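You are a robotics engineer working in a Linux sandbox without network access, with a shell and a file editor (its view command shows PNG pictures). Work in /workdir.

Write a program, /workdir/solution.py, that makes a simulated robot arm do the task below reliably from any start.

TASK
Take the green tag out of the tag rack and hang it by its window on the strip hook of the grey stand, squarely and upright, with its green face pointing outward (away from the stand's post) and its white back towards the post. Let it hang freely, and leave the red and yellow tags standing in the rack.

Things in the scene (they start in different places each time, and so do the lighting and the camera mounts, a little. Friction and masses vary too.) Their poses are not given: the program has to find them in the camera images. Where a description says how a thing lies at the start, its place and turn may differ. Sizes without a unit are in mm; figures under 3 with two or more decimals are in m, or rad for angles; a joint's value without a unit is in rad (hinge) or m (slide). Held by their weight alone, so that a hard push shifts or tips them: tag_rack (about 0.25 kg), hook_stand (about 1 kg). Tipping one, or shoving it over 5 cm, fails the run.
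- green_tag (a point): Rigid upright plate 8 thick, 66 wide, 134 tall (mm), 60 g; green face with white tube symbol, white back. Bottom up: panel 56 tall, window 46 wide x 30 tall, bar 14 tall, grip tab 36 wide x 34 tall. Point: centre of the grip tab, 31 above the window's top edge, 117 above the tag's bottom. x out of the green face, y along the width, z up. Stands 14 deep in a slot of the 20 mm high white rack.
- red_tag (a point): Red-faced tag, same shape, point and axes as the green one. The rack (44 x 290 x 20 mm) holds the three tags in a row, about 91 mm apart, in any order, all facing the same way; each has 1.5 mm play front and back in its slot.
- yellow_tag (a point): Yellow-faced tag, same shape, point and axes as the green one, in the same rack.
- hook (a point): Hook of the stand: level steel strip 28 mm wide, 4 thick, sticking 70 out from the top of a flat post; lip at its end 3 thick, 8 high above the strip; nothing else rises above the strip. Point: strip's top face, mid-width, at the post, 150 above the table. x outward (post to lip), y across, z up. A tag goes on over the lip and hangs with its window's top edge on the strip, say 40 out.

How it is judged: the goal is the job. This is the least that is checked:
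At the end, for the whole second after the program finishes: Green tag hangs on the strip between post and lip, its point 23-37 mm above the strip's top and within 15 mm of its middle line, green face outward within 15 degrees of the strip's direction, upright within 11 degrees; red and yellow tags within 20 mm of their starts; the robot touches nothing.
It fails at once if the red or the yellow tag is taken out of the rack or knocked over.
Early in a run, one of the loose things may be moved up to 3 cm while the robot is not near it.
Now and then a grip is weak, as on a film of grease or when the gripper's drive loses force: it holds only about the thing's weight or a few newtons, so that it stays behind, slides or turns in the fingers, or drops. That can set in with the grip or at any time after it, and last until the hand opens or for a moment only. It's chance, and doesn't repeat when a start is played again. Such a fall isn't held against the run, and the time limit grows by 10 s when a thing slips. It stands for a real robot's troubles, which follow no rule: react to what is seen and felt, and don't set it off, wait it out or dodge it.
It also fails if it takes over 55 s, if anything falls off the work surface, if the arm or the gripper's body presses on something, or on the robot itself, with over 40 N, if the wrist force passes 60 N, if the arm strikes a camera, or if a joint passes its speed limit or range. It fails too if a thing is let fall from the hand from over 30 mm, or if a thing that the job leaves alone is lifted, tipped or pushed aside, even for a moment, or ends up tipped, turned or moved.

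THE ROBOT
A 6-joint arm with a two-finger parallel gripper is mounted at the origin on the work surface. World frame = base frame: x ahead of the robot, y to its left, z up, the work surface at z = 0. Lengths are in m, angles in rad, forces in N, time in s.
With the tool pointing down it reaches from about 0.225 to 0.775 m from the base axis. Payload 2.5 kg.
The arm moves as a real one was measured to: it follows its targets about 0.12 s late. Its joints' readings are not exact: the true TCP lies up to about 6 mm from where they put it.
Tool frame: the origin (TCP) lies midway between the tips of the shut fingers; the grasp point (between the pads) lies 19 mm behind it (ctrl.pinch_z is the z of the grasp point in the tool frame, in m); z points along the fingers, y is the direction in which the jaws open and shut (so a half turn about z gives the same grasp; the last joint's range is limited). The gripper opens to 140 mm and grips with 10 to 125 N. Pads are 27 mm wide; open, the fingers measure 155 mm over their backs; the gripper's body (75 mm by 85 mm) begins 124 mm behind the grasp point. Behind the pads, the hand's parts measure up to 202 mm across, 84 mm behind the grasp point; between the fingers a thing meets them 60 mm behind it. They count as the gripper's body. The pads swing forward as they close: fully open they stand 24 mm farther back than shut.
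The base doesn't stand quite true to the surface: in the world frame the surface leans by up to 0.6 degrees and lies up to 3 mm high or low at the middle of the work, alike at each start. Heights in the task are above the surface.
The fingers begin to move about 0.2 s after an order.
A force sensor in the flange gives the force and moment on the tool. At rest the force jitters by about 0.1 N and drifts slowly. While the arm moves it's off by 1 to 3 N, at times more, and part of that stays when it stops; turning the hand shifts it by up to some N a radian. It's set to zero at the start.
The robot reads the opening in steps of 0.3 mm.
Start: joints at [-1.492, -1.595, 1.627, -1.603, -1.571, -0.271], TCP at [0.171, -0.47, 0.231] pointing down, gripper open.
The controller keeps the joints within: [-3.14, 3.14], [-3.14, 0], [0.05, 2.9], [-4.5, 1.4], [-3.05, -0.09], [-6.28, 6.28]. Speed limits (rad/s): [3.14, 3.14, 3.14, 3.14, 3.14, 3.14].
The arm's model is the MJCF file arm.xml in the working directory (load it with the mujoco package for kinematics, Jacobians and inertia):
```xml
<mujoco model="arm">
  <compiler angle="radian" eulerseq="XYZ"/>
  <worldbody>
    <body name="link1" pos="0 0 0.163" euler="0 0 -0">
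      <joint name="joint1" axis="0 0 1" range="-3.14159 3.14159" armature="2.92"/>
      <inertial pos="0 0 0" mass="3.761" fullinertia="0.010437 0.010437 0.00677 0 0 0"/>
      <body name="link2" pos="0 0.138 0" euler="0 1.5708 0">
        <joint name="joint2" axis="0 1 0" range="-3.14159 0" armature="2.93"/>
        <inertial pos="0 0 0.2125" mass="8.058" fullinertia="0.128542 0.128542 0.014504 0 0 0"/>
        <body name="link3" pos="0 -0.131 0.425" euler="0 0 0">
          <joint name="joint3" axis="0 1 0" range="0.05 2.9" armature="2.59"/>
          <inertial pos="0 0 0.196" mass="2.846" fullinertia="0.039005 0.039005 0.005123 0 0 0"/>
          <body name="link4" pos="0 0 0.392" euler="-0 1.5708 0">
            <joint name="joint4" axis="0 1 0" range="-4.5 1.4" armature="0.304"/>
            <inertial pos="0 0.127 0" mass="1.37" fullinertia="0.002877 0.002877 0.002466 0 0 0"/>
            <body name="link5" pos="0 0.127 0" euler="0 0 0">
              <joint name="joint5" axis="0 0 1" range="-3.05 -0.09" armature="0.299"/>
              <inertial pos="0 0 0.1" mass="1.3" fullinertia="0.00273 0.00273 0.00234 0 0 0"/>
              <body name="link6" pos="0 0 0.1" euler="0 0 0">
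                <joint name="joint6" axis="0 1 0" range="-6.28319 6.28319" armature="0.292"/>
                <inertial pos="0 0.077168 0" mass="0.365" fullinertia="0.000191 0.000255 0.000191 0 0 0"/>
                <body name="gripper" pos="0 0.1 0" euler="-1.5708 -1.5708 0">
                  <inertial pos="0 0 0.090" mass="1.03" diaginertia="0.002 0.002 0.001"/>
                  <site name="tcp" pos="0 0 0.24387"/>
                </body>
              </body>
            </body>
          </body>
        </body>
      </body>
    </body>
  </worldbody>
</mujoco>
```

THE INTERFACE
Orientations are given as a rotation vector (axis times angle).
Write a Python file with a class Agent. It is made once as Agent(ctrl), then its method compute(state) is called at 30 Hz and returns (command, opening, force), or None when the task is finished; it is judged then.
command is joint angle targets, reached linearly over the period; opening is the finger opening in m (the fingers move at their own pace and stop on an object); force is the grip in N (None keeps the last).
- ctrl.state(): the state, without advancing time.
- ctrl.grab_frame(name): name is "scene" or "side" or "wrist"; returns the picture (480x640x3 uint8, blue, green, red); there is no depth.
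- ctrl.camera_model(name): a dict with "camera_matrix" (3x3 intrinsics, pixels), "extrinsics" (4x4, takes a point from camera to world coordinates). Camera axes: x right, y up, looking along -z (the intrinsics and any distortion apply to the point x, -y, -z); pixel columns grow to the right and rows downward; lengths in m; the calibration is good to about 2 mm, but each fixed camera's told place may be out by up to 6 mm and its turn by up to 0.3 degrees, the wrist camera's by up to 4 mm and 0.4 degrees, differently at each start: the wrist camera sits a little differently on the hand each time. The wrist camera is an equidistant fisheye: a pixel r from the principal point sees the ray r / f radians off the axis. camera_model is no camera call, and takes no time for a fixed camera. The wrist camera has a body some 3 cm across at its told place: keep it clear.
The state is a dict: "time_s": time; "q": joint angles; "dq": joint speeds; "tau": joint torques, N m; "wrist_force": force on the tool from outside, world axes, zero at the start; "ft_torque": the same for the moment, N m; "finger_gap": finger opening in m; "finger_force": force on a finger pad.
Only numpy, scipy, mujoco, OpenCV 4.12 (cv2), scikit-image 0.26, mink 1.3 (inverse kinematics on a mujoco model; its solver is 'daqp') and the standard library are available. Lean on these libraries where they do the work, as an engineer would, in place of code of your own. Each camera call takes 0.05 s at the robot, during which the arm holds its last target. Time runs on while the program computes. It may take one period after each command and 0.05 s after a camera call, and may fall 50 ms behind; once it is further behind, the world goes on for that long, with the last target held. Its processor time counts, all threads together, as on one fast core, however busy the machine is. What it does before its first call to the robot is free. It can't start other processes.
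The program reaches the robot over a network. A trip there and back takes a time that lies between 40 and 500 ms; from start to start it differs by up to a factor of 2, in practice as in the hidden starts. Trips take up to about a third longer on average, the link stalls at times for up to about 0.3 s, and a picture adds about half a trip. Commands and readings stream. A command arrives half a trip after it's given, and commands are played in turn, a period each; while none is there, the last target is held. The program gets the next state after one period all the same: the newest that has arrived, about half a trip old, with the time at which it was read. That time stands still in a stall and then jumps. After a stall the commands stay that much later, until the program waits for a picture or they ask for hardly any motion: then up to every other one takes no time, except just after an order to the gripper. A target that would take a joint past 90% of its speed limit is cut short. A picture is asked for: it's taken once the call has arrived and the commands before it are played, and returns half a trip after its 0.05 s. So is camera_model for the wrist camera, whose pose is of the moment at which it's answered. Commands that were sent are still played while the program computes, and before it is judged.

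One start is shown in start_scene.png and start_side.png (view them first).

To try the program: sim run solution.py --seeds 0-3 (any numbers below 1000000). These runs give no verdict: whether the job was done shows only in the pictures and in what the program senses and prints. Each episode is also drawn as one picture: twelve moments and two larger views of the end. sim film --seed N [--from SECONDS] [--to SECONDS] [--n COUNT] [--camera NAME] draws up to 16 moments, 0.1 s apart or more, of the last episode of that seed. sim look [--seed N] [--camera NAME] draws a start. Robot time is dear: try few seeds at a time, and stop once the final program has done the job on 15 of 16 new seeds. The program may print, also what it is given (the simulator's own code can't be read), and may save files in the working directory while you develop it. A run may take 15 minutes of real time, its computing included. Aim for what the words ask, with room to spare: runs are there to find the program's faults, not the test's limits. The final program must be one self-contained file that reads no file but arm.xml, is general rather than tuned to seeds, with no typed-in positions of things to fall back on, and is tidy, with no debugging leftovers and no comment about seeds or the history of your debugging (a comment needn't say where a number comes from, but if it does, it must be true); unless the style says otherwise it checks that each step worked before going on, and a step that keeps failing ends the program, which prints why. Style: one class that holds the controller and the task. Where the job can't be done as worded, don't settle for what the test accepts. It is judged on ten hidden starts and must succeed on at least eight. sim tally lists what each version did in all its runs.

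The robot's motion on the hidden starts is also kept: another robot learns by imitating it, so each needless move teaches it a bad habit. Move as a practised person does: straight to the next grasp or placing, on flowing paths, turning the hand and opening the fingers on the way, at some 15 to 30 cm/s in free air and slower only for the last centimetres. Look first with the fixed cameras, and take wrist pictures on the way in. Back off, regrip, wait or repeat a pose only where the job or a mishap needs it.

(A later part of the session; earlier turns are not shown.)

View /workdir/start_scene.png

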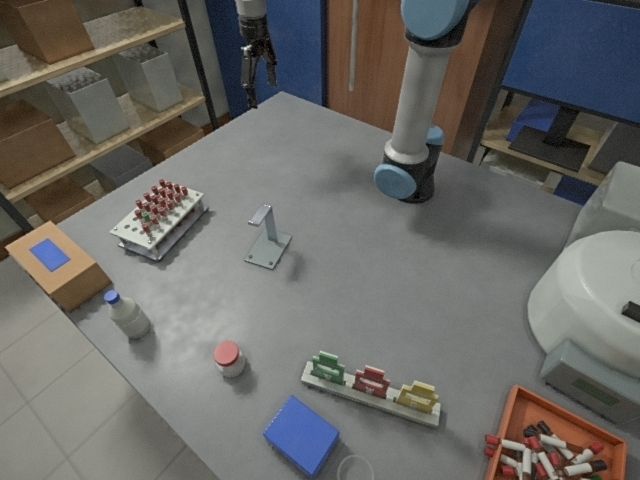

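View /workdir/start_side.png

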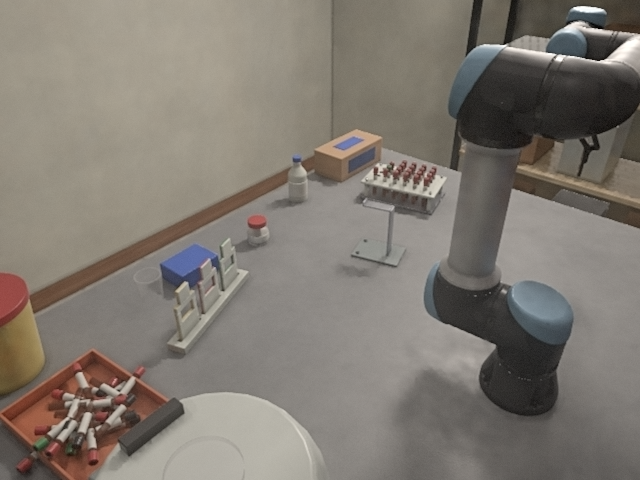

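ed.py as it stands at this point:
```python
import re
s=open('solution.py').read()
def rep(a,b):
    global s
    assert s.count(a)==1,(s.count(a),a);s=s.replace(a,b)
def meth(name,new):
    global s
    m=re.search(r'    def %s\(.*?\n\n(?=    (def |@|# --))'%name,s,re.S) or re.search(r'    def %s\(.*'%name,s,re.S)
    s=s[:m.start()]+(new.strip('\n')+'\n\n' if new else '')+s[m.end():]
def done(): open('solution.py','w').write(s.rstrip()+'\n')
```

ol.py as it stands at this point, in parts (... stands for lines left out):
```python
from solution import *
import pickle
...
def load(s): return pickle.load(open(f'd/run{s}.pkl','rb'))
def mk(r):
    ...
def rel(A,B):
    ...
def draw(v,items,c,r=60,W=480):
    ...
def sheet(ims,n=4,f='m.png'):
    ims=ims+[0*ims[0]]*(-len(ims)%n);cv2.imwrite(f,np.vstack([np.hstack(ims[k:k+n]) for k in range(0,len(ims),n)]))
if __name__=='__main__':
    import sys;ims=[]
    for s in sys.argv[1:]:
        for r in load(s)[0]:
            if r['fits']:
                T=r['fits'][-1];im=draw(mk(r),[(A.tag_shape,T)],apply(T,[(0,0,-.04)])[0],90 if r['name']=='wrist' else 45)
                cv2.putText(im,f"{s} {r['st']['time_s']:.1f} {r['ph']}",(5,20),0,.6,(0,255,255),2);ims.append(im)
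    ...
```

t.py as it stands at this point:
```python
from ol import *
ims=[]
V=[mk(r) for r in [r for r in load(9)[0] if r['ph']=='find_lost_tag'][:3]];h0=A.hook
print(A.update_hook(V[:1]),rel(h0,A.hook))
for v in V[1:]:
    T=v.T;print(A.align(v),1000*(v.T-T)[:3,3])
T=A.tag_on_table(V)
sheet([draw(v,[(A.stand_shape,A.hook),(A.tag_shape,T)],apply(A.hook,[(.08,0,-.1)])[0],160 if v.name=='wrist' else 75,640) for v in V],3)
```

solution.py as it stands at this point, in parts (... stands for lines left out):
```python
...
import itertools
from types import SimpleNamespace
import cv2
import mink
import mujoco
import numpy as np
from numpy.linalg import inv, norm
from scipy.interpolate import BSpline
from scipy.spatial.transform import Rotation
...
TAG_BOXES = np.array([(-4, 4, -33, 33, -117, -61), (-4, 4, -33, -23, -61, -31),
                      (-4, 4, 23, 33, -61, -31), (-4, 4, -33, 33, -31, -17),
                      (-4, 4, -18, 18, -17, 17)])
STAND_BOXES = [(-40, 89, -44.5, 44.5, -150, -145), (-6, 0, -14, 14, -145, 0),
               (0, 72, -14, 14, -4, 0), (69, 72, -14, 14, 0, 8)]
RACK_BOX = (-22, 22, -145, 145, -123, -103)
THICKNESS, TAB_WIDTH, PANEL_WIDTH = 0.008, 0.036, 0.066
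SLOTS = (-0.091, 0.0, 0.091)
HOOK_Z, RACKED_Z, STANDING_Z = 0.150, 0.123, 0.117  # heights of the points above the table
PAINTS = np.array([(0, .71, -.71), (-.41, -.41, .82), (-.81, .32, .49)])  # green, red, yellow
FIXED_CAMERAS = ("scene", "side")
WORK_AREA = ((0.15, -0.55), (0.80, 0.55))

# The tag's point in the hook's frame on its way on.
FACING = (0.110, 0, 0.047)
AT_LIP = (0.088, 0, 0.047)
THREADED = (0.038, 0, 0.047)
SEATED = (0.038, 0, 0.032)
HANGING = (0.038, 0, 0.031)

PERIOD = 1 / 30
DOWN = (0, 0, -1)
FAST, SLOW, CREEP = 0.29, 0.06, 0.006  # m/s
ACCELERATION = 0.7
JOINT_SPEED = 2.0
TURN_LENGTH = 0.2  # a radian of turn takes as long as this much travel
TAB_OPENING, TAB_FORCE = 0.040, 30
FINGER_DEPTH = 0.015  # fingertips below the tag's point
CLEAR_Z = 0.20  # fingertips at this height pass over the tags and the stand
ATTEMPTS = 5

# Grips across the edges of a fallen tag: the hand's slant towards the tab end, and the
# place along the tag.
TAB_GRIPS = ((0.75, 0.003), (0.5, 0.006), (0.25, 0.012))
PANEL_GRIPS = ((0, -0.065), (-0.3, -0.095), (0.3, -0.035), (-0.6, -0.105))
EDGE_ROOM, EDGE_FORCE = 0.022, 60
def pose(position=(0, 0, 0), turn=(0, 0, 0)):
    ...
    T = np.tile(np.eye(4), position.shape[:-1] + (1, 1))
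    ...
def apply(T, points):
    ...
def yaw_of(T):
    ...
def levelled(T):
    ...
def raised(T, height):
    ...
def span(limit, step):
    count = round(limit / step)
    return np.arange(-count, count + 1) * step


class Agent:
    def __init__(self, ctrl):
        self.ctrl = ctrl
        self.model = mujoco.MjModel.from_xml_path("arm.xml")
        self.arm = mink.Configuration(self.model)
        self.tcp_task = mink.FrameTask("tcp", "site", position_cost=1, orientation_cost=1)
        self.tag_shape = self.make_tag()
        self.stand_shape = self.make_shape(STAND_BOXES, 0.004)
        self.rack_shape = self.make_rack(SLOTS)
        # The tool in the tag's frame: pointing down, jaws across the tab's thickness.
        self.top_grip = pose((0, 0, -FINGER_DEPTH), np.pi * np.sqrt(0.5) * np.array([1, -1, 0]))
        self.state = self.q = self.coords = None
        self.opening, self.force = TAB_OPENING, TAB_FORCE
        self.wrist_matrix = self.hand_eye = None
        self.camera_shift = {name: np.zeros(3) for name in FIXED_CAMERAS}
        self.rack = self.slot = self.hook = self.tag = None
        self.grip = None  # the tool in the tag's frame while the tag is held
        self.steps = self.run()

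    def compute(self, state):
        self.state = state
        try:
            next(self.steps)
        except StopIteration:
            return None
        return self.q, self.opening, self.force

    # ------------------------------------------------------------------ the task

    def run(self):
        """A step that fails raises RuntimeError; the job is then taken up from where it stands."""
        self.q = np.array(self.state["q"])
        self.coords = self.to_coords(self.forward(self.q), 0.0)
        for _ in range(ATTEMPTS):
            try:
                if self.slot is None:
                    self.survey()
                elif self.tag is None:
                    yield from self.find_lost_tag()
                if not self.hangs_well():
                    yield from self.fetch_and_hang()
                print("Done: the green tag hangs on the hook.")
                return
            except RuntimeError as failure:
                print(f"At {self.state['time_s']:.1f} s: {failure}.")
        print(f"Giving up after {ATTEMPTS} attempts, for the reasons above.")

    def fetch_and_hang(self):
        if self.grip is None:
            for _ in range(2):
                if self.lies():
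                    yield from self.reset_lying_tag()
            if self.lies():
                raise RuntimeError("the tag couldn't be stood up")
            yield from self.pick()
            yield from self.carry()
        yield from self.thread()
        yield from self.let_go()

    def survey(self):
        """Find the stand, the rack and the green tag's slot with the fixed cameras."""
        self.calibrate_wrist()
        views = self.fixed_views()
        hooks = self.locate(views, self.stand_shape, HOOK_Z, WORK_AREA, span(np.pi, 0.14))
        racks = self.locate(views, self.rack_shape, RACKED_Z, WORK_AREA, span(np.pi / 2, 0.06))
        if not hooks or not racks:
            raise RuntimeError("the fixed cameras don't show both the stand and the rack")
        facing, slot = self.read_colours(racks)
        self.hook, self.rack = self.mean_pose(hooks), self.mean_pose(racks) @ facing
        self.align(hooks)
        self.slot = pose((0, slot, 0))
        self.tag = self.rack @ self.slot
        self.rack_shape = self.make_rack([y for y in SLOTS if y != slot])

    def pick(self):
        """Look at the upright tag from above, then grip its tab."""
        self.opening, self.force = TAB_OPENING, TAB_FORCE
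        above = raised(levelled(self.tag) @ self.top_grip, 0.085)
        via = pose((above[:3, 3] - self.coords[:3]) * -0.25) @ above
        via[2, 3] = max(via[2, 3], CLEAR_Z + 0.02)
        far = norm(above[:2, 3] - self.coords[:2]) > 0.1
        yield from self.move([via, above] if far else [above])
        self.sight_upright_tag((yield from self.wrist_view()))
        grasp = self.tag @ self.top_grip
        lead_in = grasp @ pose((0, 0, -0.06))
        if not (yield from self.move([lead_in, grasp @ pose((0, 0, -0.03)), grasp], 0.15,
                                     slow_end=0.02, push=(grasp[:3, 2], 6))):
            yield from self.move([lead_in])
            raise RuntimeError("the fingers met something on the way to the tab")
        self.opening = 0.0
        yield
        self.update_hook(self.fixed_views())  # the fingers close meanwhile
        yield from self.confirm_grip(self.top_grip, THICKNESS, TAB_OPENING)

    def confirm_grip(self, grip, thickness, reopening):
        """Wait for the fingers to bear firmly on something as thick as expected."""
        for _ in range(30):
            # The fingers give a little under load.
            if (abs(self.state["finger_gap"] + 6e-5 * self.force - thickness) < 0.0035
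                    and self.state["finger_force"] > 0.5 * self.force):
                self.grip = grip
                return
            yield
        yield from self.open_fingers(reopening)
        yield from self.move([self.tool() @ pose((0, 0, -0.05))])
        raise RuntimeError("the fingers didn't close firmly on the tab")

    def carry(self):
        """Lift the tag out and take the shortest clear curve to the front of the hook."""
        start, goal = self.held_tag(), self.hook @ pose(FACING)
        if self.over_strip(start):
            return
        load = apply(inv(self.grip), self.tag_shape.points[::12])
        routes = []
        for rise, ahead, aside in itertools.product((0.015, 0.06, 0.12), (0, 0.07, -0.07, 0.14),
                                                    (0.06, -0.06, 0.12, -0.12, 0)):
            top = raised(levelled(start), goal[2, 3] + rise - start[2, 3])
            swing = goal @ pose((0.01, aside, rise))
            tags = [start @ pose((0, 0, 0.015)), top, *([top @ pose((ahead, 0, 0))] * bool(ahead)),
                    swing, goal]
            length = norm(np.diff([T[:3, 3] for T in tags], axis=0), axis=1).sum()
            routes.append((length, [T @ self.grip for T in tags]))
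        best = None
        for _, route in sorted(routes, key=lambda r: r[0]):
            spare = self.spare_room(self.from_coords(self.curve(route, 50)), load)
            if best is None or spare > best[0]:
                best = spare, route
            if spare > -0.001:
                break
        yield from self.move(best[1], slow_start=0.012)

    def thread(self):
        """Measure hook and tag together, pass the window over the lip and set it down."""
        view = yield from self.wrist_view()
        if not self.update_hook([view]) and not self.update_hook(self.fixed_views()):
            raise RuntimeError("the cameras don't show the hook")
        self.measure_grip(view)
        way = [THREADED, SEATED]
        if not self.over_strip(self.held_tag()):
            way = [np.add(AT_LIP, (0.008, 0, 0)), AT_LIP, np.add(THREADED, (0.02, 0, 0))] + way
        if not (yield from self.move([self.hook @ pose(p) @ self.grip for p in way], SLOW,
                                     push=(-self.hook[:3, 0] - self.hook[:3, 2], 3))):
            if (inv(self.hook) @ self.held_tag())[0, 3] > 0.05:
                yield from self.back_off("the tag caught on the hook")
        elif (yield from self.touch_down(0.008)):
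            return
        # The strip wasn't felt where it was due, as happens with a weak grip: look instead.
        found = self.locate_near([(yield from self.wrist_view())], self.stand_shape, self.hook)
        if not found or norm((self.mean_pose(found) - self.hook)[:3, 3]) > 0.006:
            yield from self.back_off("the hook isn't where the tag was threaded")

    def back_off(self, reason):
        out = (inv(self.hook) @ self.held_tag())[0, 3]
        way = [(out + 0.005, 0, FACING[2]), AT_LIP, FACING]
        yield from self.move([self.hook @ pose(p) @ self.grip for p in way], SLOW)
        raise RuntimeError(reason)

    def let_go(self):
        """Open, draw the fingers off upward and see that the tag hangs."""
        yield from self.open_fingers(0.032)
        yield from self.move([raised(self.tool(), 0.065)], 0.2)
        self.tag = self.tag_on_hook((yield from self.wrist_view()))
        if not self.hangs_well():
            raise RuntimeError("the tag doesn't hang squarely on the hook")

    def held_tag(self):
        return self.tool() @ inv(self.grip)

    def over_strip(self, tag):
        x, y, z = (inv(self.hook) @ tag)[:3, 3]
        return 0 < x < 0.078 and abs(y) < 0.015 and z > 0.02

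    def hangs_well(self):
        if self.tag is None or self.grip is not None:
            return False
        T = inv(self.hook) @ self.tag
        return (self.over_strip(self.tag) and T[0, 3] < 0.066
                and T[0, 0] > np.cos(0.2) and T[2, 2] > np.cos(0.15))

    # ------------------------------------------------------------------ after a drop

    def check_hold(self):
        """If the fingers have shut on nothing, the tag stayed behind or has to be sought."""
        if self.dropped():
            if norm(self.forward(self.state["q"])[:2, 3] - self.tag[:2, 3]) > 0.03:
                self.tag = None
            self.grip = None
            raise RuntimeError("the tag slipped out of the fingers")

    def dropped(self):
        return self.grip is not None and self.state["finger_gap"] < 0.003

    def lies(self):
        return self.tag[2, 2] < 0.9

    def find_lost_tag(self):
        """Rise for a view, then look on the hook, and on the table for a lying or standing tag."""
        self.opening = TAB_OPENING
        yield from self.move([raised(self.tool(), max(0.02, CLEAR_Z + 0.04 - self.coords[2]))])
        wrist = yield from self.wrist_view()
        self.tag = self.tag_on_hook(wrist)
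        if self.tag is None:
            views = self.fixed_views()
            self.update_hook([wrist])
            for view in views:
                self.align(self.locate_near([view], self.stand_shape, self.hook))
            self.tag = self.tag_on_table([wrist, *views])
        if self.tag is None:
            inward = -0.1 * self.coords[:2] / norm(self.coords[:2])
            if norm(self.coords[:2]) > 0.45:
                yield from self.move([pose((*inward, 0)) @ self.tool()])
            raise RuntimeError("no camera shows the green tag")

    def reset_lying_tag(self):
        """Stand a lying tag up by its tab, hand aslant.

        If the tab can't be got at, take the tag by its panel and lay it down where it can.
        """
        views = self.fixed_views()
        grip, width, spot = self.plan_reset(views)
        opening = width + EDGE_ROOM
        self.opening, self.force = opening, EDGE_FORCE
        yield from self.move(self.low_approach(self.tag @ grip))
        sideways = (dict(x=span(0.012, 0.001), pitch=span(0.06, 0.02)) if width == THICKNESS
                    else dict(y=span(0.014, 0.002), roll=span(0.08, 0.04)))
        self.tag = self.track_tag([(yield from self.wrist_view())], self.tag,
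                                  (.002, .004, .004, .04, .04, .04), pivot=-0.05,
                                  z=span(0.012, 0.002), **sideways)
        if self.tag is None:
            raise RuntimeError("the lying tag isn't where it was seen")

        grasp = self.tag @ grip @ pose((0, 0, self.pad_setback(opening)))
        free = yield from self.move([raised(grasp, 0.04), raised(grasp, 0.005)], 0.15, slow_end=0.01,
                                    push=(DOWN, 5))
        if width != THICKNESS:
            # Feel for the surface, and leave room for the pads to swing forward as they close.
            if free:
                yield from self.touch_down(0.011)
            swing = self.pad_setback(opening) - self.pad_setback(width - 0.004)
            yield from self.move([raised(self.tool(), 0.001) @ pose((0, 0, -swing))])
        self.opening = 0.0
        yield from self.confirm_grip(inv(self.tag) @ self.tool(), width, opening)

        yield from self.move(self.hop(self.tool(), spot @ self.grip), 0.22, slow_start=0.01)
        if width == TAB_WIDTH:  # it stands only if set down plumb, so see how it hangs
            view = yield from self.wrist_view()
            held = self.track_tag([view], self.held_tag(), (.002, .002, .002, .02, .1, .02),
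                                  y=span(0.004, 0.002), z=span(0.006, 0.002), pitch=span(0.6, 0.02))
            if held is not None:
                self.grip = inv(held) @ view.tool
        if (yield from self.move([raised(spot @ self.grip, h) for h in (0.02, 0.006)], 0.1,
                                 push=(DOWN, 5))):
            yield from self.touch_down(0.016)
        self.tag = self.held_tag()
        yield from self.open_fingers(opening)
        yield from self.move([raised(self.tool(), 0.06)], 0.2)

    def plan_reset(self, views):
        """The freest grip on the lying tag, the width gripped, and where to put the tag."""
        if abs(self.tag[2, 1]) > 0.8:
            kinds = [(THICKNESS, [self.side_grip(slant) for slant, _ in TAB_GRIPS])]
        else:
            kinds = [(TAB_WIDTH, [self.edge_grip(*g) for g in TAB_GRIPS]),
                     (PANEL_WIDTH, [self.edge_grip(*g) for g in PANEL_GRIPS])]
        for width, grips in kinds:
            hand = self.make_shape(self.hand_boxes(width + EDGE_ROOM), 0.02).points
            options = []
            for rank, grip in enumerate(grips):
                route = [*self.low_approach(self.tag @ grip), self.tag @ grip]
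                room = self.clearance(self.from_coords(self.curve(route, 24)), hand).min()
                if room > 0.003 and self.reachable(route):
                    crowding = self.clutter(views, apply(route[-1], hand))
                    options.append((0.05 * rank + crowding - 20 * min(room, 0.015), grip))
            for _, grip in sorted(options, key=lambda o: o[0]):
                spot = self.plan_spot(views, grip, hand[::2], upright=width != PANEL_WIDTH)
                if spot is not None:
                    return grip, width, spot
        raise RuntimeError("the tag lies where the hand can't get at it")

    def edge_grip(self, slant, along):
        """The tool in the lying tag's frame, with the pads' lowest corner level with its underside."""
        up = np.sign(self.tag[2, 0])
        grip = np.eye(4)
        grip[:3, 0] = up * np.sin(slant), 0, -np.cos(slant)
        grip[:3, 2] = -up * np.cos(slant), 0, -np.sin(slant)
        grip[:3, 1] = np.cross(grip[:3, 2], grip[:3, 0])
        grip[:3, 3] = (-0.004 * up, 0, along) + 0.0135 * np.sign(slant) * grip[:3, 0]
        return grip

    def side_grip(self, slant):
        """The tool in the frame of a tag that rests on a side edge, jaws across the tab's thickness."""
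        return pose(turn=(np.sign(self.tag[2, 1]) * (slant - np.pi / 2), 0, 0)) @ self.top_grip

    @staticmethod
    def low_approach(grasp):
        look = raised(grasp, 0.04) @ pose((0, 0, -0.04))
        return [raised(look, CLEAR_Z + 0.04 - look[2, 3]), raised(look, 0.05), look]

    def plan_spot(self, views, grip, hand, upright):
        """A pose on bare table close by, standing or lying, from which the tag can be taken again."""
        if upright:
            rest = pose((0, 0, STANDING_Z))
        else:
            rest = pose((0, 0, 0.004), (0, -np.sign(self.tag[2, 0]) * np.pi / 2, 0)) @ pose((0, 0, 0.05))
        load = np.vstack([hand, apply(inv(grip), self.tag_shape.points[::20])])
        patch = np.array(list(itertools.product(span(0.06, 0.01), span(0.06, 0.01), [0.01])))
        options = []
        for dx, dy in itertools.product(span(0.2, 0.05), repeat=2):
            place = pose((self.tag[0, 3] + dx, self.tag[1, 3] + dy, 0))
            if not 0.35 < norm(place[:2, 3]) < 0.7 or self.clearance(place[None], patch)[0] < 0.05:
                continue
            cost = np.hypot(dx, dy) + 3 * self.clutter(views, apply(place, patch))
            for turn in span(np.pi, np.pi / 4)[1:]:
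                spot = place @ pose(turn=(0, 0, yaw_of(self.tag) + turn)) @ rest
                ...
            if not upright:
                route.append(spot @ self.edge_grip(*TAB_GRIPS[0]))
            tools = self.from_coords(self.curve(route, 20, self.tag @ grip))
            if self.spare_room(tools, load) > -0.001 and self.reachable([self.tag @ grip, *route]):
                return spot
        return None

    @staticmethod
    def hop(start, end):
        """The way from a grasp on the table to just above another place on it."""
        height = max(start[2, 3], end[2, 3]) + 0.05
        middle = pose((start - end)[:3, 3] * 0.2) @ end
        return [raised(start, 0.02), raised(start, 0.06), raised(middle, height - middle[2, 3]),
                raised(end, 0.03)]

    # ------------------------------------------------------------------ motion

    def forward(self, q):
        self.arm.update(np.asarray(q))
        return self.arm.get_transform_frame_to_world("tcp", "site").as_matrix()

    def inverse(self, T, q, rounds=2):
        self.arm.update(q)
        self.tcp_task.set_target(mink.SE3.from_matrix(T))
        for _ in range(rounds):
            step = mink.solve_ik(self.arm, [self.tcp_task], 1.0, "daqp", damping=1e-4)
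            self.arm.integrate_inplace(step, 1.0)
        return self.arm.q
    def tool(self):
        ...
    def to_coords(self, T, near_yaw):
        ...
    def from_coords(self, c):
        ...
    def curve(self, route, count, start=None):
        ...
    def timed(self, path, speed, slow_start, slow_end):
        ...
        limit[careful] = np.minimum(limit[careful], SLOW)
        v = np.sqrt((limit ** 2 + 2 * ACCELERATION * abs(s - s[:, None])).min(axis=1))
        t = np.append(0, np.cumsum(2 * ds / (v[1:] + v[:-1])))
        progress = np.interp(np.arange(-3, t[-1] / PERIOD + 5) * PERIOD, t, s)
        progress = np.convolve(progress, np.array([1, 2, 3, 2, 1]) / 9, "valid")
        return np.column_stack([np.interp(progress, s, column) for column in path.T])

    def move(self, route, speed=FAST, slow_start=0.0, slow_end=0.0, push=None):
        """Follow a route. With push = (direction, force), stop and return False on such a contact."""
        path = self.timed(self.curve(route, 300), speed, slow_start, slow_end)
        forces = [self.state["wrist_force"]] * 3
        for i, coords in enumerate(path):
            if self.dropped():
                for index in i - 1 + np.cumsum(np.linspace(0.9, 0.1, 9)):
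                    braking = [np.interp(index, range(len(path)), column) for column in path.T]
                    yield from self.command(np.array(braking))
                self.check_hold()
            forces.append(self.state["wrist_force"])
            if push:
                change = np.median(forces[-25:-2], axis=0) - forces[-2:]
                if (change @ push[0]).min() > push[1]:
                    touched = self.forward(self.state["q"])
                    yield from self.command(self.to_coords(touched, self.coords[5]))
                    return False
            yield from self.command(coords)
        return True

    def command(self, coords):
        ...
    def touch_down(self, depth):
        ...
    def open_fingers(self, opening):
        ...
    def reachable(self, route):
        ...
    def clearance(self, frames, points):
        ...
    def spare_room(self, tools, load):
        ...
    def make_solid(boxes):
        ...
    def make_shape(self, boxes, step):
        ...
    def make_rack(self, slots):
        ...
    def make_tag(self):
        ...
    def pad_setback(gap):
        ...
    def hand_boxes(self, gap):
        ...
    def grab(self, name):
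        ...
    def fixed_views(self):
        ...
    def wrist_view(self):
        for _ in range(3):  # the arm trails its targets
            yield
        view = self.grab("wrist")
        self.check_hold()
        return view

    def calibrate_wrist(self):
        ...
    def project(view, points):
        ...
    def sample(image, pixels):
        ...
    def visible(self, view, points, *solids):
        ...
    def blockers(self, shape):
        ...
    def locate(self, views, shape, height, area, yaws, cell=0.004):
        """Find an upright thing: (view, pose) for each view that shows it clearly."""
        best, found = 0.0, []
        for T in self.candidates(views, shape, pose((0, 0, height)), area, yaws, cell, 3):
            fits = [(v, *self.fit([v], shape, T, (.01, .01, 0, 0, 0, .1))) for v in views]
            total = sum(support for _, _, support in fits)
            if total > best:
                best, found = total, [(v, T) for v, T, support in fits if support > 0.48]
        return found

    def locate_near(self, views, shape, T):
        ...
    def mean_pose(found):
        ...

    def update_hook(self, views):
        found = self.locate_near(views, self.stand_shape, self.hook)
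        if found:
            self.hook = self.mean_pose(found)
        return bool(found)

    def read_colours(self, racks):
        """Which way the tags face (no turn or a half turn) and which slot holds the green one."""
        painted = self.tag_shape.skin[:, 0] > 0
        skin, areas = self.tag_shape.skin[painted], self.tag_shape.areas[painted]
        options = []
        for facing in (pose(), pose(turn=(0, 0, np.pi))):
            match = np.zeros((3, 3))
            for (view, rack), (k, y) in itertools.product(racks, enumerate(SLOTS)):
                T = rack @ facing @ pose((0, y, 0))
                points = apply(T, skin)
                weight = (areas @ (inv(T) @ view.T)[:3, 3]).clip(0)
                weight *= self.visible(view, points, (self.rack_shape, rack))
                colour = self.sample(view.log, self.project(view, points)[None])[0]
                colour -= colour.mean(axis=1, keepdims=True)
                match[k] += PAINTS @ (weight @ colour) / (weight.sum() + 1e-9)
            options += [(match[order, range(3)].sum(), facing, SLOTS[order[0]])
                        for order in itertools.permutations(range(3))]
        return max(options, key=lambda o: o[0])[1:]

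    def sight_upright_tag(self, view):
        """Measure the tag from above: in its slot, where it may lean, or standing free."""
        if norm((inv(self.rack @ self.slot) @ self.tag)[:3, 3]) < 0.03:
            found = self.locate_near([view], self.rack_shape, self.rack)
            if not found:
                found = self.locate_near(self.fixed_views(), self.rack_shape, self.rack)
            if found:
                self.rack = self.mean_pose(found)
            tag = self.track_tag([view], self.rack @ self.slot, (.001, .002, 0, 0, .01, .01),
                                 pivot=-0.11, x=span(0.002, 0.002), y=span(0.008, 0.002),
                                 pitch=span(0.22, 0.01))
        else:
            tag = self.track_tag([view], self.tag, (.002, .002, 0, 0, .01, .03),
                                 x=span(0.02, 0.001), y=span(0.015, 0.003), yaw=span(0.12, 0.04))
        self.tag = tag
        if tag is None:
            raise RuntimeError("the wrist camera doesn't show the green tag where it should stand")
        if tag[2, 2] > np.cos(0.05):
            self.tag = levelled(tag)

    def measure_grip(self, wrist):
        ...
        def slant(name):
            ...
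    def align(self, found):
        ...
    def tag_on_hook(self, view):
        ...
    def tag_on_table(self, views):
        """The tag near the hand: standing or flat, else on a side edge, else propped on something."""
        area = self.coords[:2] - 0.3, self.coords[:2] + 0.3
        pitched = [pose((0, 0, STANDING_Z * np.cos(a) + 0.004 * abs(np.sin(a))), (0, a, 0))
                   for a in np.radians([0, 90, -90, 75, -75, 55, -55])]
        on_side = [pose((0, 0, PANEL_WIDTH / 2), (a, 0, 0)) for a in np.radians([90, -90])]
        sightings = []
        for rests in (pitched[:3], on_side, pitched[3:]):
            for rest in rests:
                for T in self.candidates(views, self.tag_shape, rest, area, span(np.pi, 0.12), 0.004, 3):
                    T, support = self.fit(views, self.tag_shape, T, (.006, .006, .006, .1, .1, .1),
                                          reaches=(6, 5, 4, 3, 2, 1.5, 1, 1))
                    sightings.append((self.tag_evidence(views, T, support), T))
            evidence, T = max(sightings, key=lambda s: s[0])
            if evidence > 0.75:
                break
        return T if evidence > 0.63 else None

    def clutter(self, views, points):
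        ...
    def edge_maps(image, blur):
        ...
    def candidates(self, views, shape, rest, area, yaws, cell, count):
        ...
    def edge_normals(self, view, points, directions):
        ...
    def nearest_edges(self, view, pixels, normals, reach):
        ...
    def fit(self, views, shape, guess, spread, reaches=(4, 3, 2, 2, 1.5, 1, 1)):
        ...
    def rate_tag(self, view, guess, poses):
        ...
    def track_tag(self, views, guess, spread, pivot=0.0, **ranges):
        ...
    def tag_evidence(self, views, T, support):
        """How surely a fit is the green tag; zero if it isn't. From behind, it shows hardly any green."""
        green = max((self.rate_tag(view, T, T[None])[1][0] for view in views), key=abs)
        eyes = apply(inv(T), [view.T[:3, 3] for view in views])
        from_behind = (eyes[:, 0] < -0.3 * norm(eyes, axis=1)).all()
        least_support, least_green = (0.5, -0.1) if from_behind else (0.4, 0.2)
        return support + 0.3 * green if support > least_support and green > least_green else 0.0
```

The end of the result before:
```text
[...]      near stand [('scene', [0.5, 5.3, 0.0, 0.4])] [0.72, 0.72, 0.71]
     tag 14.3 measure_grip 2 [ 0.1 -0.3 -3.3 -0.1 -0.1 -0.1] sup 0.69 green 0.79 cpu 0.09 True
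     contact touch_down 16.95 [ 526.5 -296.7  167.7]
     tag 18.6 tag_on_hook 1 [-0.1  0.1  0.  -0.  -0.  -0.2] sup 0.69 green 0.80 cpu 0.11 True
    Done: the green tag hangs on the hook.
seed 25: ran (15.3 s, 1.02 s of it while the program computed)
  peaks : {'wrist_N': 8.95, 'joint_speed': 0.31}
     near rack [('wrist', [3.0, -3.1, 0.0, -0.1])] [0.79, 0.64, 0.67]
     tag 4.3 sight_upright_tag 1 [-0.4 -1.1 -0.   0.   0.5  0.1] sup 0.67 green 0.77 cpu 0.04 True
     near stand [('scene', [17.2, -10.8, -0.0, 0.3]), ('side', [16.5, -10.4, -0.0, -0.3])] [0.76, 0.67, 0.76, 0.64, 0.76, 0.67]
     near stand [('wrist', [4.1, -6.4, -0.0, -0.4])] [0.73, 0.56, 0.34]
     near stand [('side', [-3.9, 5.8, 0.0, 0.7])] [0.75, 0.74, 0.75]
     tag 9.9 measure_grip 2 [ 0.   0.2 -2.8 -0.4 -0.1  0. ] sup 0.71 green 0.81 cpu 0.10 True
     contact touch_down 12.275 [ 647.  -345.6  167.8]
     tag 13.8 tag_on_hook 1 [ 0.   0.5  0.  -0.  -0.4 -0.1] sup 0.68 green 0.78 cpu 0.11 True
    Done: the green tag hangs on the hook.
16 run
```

```bash
cd /workdir; cat > t.py <<'E'
from ol import *
ims=[]
for s in (13,16,17,24):
    for r in load(s)[0]:
        if r['fits'] and r['ph']=='pick':
            v=mk(r);T=r['fits'][-1];im=draw(v,[(A.tag_shape,T)],T[:3,3],150,400);cv2.putText(im,f"{s} {r['st']['time_s']:.1f}",(5,20),0,.6,(0,255,255),2);ims.append(im)
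for s in (11,14,15,23):
    r=[r for r in load(s)[0] if r['ph']=='carry' and r['name']=='wrist'][0];v=mk(r);A.update_hook([v]);ims.append(draw(v,[(A.stand_shape,A.hook)],apply(A.hook,[(.04,0,-.06)])[0],90,400))
sheet(ims,5)
for s in (16,17,24):
    print(s,[(round(a['time_s'],1),round(a['finger_gap']*1000,1),round(a['finger_force']),round(float(1000*A.forward(a['q'])[2,3]))) for a,c,p in load(s)[1][::3] if a['finger_gap']<.012 and A.forward(a['q'])[2,3]<.16])
E
python t.py
```

View /workdir/m.png

```text
16 [(7.2, 0.0, 0, 108), (7.3, 0.0, 0, 108), (7.5, 0.0, 0, 108), (7.5, 0.0, 0, 108), (7.6, 0.0, 0, 108), (7.8, 0.0, 0, 108), (7.8, 0.0, 0, 108), (7.9, 0.0, 0, 108), (7.9, 0.0, 0, 108), (8.1, 0.0, 0, 108), (8.2, 0.0, 0, 108), (8.3, 0.0, 0, 108), (8.4, 0.0, 0, 108), (8.5, 0.0, 0, 108), (8.6, 11.9, 0, 108), (22.5, 6.9, 32, 108), (22.6, 8.0, 5, 108), (22.7, 8.0, 1, 108), (22.8, 8.0, 1, 109), (22.9, 8.0, 1, 112), (23.0, 8.0, 1, 118), (23.1, 8.0, 1, 126), (23.1, 8.0, 1, 133), (23.3, 0.0, 0, 153), (26.5, 6.9, 32, 108), (26.6, 6.9, 32, 108), (26.7, 6.9, 32, 108), (26.8, 6.9, 32, 108), (26.9, 6.9, 32, 111), (27.1, 6.9, 32, 116), (27.1, 6.9, 32, 123), (27.2, 6.9, 32, 135), (27.4, 6.9, 32, 151)]
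17 [(7.6, 0.0, 0, 108), (7.7, 0.0, 0, 108), (7.8, 0.0, 0, 108), (7.9, 0.0, 0, 108), (8.0, 0.0, 0, 108), (8.1, 0.0, 0, 108), (8.2, 0.0, 0, 108), (8.3, 0.0, 0, 108), (8.4, 0.0, 0, 108), (8.5, 0.0, 0, 108), (8.6, 0.0, 0, 108), (8.7, 0.0, 0, 108), (8.8, 0.0, 0, 108), (8.9, 5.8, 0, 108), (12.8, 6.9, 32, 108), (12.8, 8.0, 2, 108), (12.9, 8.0, 2, 108), (13.0, 8.0, 2, 111), (13.1, 8.0, 1, 117), (13.2, 8.0, 1, 125), (13.3, 8.0, 2, 137), (13.4, 0.3, 0, 150), (16.5, 6.9, 32, 108), (16.6, 7.7, 12, 108), (16.7, 8.0, 3, 108), (16.8, 8.0, 2, 109), (16.9, 8.0, 2, 112), (17.0, 8.0, 2, 119), (17.1, 8.0, 2, 128), (17.2, 7.7, 2, 137), (20.4, 6.9, 32, 108), (20.5, 6.9, 32, 108), (20.6, 6.9, 32, 108), (20.7, 6.9, 32, 110), (20.8, 6.9, 32, 114), (20.9, 6.9, 32, 118), (21.0, 6.9, 32, 129), (21.1, 6.9, 32, 145)]
24 [(6.7, 6.9, 32, 108), (6.8, 7.7, 12, 108), (6.9, 8.0, 3, 108), (6.9, 8.0, 3, 108), (6.9, 8.0, 3, 108), (7.2, 8.0, 2, 113), (7.3, 8.0, 2, 115), (7.4, 8.0, 2, 121), (7.5, 8.0, 3, 129), (7.6, 1.3, 0, 145), (7.7, 0.0, 0, 159), (11.0, 6.9, 32, 108), (11.2, 6.9, 32, 108), (11.2, 6.9, 32, 108), (11.3, 6.9, 32, 109), (11.4, 6.9, 32, 112), (11.5, 6.9, 32, 118), (11.6, 6.9, 32, 124), (11.7, 6.9, 32, 136), (11.8, 6.9, 32, 152)]
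```

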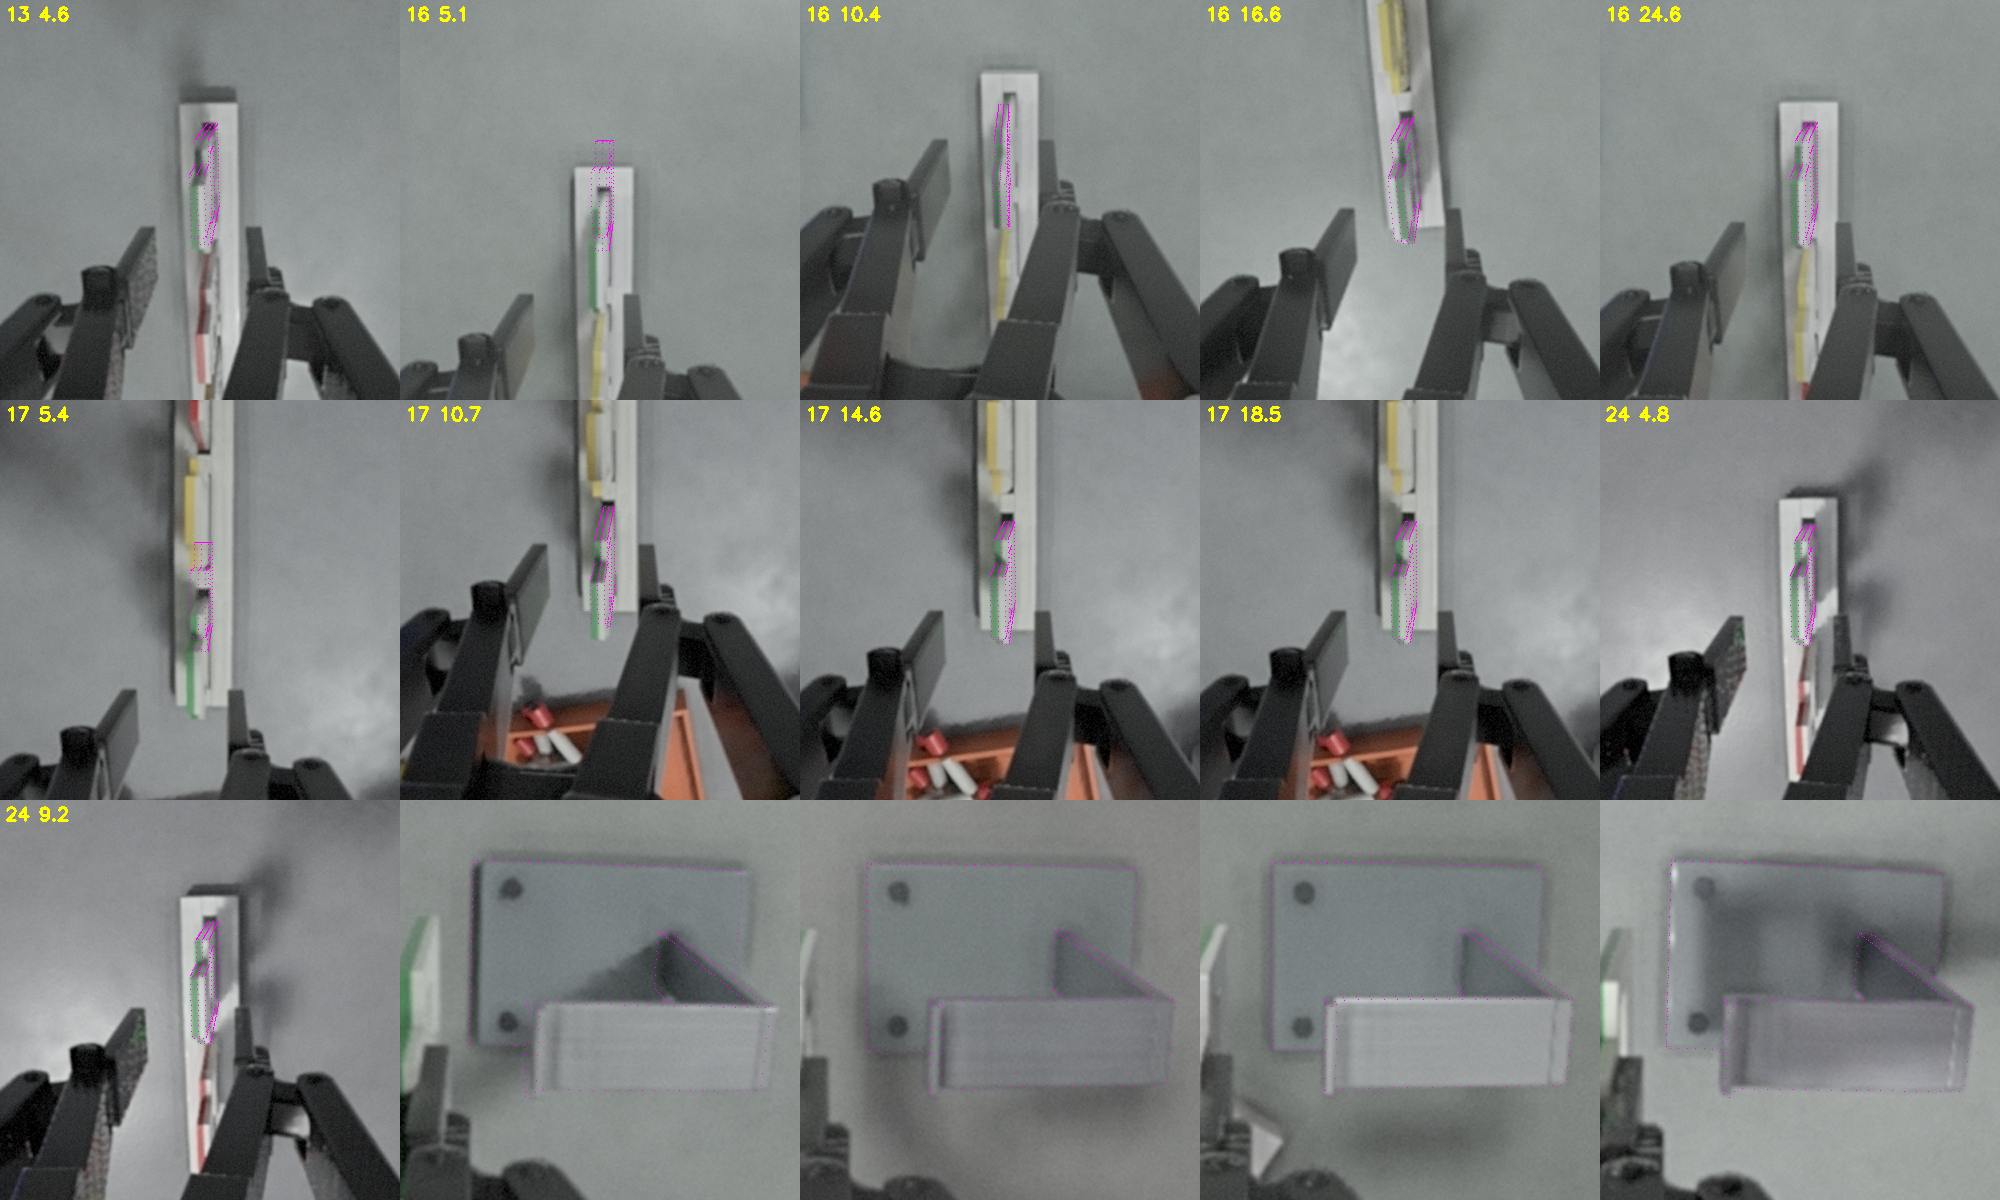

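```bash
cd /workdir; python - <<'E'
from ed import *
rep('''            found = self.locate_near([view], self.rack_shape, self.rack)
            if not found:
                found = self.locate_near(self.fixed_views(), self.rack_shape, self.rack)
            if found:
                self.rack = self.mean_pose(found)
''','''            self.update_rack(view)
''')
rep('''    def read_colours(self''','''    def update_rack(self, view):
        """Seen from above, the rack's edges give its line, and the green paint its place along it."""
        found = self.locate_near([view], self.rack_shape, self.rack)
        if found:
            line = self.mean_pose(found)
            self.rack = line @ pose((0, (inv(line) @ self.rack)[1, 3], 0))
        guess = self.rack @ self.slot
        poses = self.poses_about(guess, -0.11, y=span(0.05, 0.002), pitch=span(0.22, 0.015))
        green = poses[self.rate_tag(view, guess, poses)[1].argmax()]
        self.rack = self.rack @ pose((0, (inv(guess) @ green)[1, 3], 0))

    def read_colours(self''')
meth('track_tag','''
    @staticmethod
    def poses_about(guess, pivot, **ranges):
        """A grid of poses over ranges of x, y, z, roll, pitch and yaw, turning about height pivot."""
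        axes = [ranges.get(name, [0.0]) for name in ("x", "y", "z", "roll", "pitch", "yaw")]
        grid = np.array(list(itertools.product(*axes)))
        return guess @ pose(grid[:, :3] + (0, 0, pivot), grid[:, 3:]) @ pose((0, 0, -pivot))

    def track_tag(self, views, guess, spread, pivot=0.0, **ranges):
        """Search for the green tag about a guess, then fit it. Returns None if it isn't there."""
        poses = self.poses_about(guess, pivot, **ranges)
        edges, green = sum(self.rate_tag(view, guess, poses) for view in views)
        T, support = self.fit(views, self.tag_shape, poses[np.argmax(edges + 0.3 * green)], spread,
                              reaches=(2.5, 2, 1.5, 1, 1))
        return T if self.tag_evidence(views, T, support) else None
''')
rep('''        green = max((self.rate_tag(view, T, T[None])[1][0] for view in views), key=abs)
''','''        shares = [self.rate_tag(view, T, T[None])[1][0] for view in views]
        green = max(0, *shares) + min(0, *shares)
''')
rep("else (0.4, 0.2)","else (0.38, 0.33)")
rep("np.radians([0, 90, -90, 75, -75, 55, -55])]","np.radians([0, 90, 75, 55])]")
rep('''        on_side = [pose((0, 0, PANEL_WIDTH / 2), (a, 0, 0)) for a in np.radians([90, -90])]
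''','''        on_side = [pose((0, 0, PANEL_WIDTH / 2), (np.pi / 2, 0, 0))]
''')
rep("(pitched[:3], on_side, pitched[3:])","(pitched[:2] + on_side, pitched[2:])")
rep("standing or flat, else on a side edge, else propped","standing, flat or on a side edge, or else propped")
rep('''                    sightings.append((self.tag_evidence(views, T, support), T))
''','''                    for facing in (T, T @ HALF_TURN):  # only the paint tells these apart
                        sightings.append((self.tag_evidence(views, facing, support), facing))
''')
rep("for facing in (pose(), pose(turn=(0, 0, np.pi))):","for facing in (np.eye(4), HALF_TURN):")
rep("DOWN = (0, 0, -1)\n","DOWN = (0, 0, -1)\nHALF_TURN = np.diag([-1.0, -1, 1, 1])\n")
rep('''                best, found = total, [(v, T) for v, T, support in fits if support > 0.48]
''','''                best = total
                found = [(v, T) for v, T, support in fits if support > LEAST_SUPPORT[v.name]]
''')
rep("WORK_AREA = (",'LEAST_SUPPORT = {"scene": 0.55, "side": 0.55, "wrist": 0.43}  # share of edges that must be seen\nWORK_AREA = (')
rep('''        if not self.update_hook([view]) and not self.update_hook(self.fixed_views()):
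            raise RuntimeError("the cameras don't show the hook")
''','''        if not self.update_hook([view]):
            self.update_hook(self.fixed_views())
            raise RuntimeError("the wrist camera doesn't show the hook")
''')
rep('''            yield from self.carry()
''','''        yield from self.carry()
''')
rep('''        if self.over_strip(start):
            return
        load =''','''        if self.over_strip(start):
            return
        if norm((goal - start)[:3, 3]) < 0.05:
            yield from self.move([goal @ self.grip], SLOW)
            return

        def slack():
            barely_lifted = self.held_tag()[2, 3] < start[2, 3] + 0.012
            return barely_lifted and self.state["finger_force"] < 0.3 * self.force

        if not (yield from self.move(self.plan_carry(start, goal), slow_start=0.012, stop=slack)):
            yield from self.move([start @ self.grip], SLOW, push=(DOWN, 6))
            yield from self.open_fingers(0.026)
            self.opening = 0.0
            yield from self.confirm_grip(self.top_grip, THICKNESS, TAB_OPENING)
            raise RuntimeError("the grip went slack on lifting and was taken anew")

    def plan_carry(self, start, goal):
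        """The shortest route between two poses of the tag that clears the stand and the other tags."""
        load =''')
rep("        yield from self.move(best[1], slow_start=0.012)\n","        return best[1]\n")
rep("Lift the tag out and take the shortest clear curve to the front of the hook.","Lift the tag out and bring it to the front of the hook.")
rep('''slow_end=0.0, push=None):
        """Follow a route. With push = (direction, force), stop and return False on such a contact."""
''','''slow_end=0.0, push=None, stop=None):
        """Follow a route; whether its end was reached.

        It is cut short by a contact, given push = (direction, force), or once stop() is true.
        """
''')
rep('''            if self.dropped():
                for index''','''            if self.dropped() or (stop and stop()):
                for index''')
rep('''                self.check_hold()
            forces''','''                self.check_hold()
                return False
            forces''')
rep('''                self.grip = grip
                return
            yield
''','''                self.grip = grip
                return
            if self.state["finger_gap"] < 0.002:
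                break
            yield
''')
rep("ATTEMPTS = 5","ATTEMPTS = 7")
rep("didn't close firmly on the tab","didn't close firmly on the tag")
done()
E
cat > t.py <<'E'
from ol import *
import time
for s in [0,1,2,3,4,5,7,8,9]+list(range(10,26)):
    R,tr=load(s)
    for r in R:
        if r['fits'] and r['ph']=='pick':
            v=mk(r);g=A.tag;t=time.time()
            try: A.sight_upright_tag(v);print(s,round(r['st']['time_s'],1),'new-old',rel(r['fits'][-1],A.tag)[:2],'slot',rel(A.rack@A.slot,A.tag)[:2],'green %.2f t %.2f'%(A.rate_tag(v,A.tag,A.tag[None])[1][0],time.time()-t),end=' ')
            except RuntimeError as e: print(s,e);continue
            if r['st']['time_s']<7:
                T=A.tag;er=[]
                for a in np.arange(6)*1.05:
                    v=mk(r);A.rack=pose((.03*np.cos(a),.03*np.sin(a),0))@A.rack@pose(turn=(0,0,.05*np.cos(3*a)));A.tag=A.rack@A.slot
                    try: A.sight_upright_tag(v);er.append(norm(rel(T,A.tag)[:3]))
                    except RuntimeError: er.append(99)
                print('shifted max %.1f'%max(er),end='')
            print()
for s in ('D6','D7','D8','D9','D7b',8,9,16):
    V=[mk(r) for r in [r for r in load(s)[0] if r['ph']=='find_lost_tag'][:3]];A.q=A.state['q']
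    A.update_hook(V[:1]);[A.align(A.locate_near([v],A.stand_shape,A.hook)) for v in V[1:]];A.camera_shift={n:np.zeros(3) for n in FIXED_CAMERAS};A.tag=A.tag_on_table(V)
    print(s,None if A.tag is None else (1000*A.tag[:3,3],A.tag[2,:3],A.tag[:3,0]))
    if A.tag is not None and A.lies():
        try: g,w,sp=A.plan_reset(V[1:]);print('   ',w,sp[:3,3])
        except RuntimeError as e: print(e)
im=np.full((1000,1400,3),255,'u1')
for n,s in enumerate(range(10,26)):
    R,tr=load(s);mk(R[-1]);o=np.array([n%4*350+175,n//4*250-40]);P=lambda p:(o+np.c_[p[:,1],p[:,0]]*350).astype(int)
    for sh,T in((A.stand_shape,A.hook),(A.rack_shape,A.rack)):
        for q in P(apply(T,sh.points)): im[q[1],q[0]]=0
    c=np.array([c for a,c,p in tr if p=='carry']);cv2.polylines(im,[P(c)],False,(0,0,255));cv2.putText(im,f'{s} z{1000*c[:,2].max():.0f} {len(c)/30:.1f}s',tuple((o+(-170,70)).tolist()),0,.5,0)
cv2.imwrite('m.png',im)
E
python t.py
```

View /workdir/m.png

```text
0 4.8 new-old [0.14 0.33] slot [-0.64 -1.85] green 0.70 t 0.17 shifted max 0.1
1 4.9 new-old [0.05 0.15] slot [ 0.12 -0.38] green 0.77 t 0.13 shifted max 0.1
2 5.3 new-old [0.12 0.07] slot [0.36 0.75] green 0.75 t 0.13 shifted max 0.2
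3 5.2 new-old [0.08 0.21] slot [-0.4  -0.31] green 0.80 t 0.12 shifted max 0.2
4 4.7 new-old [0.04 0.05] slot [0.08 0.42] green 0.74 t 0.12 shifted max 0.1
5 5.1 new-old [0.04 0.23] slot [ 0.09 -1.84] green 0.81 t 0.12 shifted max 0.1
7 5.4 new-old [ 0.01 -0.05] slot [0.19 0.08] green 0.75 t 0.13 shifted max 0.1
7 9.5 new-old [-0.   0.1] slot [-0.63 -1.62] green 0.77 t 0.12 
8 5.2 new-old [-0.    0.25] slot [ 0.37 -1.66] green 0.79 t 0.11 shifted max 0.2
8 38.5 new-old [-0. -0.] slot [-139.37 -411.88] green 0.82 t 0.12 
9 4.8 new-old [-0.    0.01] slot [ 0.29 -0.36] green 0.75 t 0.12 shifted max 0.3
9 37.6 new-old [-0.  0.] slot [  17.2  -185.15] green 0.75 t 0.10 
10 5.8 new-old [-0.   -0.03] slot [-0.41 -0.42] green 0.77 t 0.12 shifted max 0.3
11 5.5 new-old [ 0.   -0.04] slot [0.44 0.64] green 0.86 t 0.12 shifted max 0.3
12 5.3 new-old [ 0.   -0.06] slot [-0.15  0.29] green 0.86 t 0.11 shifted max 0.2
13 4.6 new-old [0.12 5.84] slot [0.38 0.7 ] green 0.72 t 0.11 shifted max 0.4
14 4.8 new-old [-0.01 -0.17] slot [-0.24 -1.16] green 0.80 t 0.11 shifted max 0.2
15 4.8 new-old [0.01 0.17] slot [-0.16 -0.26] green 0.68 t 0.11 shifted max 0.2
16 5.1 new-old [ 1.8  40.07] slot [ 0.55 -7.18] green 0.73 t 0.11 shifted max 0.5
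16 10.4 new-old [-0.73 -8.9 ] slot [ 0.39 -1.28] green 0.74 t 0.12 
16 16.6 new-old [0.01 0.1 ] slot [0.22 2.12] green 0.39 t 0.12 
16 24.6 new-old [0.28 3.32] slot [ 0.93 -0.25] green 0.71 t 0.11 
17 5.4 new-old [ 2.38 43.2 ] slot [ 0.35 -0.31] green 0.87 t 0.11 shifted max 0.1
17 10.7 new-old [ 0.01 -0.14] slot [0.57 0.47] green 0.86 t 0.12 
17 14.6 new-old [0.   0.01] slot [-0.45 -0.03] green 0.85 t 0.13 
17 18.5 new-old [-0.   -0.02] slot [-0.44  0.06] green 0.86 t 0.12 
18 5.2 new-old [-0.01 -0.12] slot [0.02 0.13] green 0.82 t 0.13 shifted max 0.2
19 4.9 new-old [0.01 0.28] slot [ 0.23 -0.31] green 0.74 t 0.12 shifted max 0.3
20 4.7 new-old [ 0.   -0.15] slot [-0.03  0.55] green 0.88 t 0.10 shifted max 0.4
21 4.9 new-old [0.   0.01] slot [ 0.5  -0.24] green 0.73 t 0.12 shifted max 0.2
22 5.3 new-old [ 0.04 -0.16] slot [ 0.08 -1.2 ] green 0.75 t 0.11 shifted max 0.2
23 5.9 new-old [-0.   -0.14] slot [ 0.24 -1.32] green 0.76 t 0.12 shifted max 0.1
24 4.8 new-old [0. 0.] slot [0.18 0.48] green 0.73 t 0.12 shifted max 0.1
24 9.2 new-old [-0.    0.02] slot [ 0.55 -0.91] green 0.72 t 0.11 
25 4.3 new-old [0.17 0.32] slot [-0.25  0.04] green 0.79 t 0.13 shifted max 0.4
D6 (array([549.88, -43.37, 117.13]), array([ 0.01, -0.  ,  1.  ]), array([0.99, 0.13, 0.01]))
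D7 (array([ 457.45, -219.26,   11.12]), array([ 1.  , -0.02,  0.03]), array([0.03, 0.01, 1.  ]))
    0.066 [ 0.56 -0.11  0.  ]
D8 (array([ 541.6 , -266.52,    4.81]), array([ 0.99, -0.1 , -0.05]), array([-0.09,  0.07,  0.99]))
    0.066 [ 0.55 -0.09  0.  ]
D9 (array([ 785.29, -171.99,    3.49]), array([-1.  ,  0.02,  0.  ]), array([ 0.  ,  0.02, -1.  ]))
    0.066 [ 0.64 -0.12  0.  ]
D7b (array([ 469.83, -405.02,   32.64]), array([0.06, 1.  , 0.03]), array([ 0.94, -0.34,  0.06]))
    0.008 [ 0.57 -0.36  0.12]
8 (array([ 547.58, -256.85,    2.55]), array([ 0.99, -0.11, -0.03]), array([-0.07,  0.09,  0.99]))
    0.066 [ 0.5  -0.13  0.  ]
9 (array([ 782.15, -191.02,    1.63]), array([-1.  ,  0.01, -0.01]), array([-0.01,  0.01, -1.  ]))
    0.066 [ 0.63 -0.09  0.  ]
16 None
```

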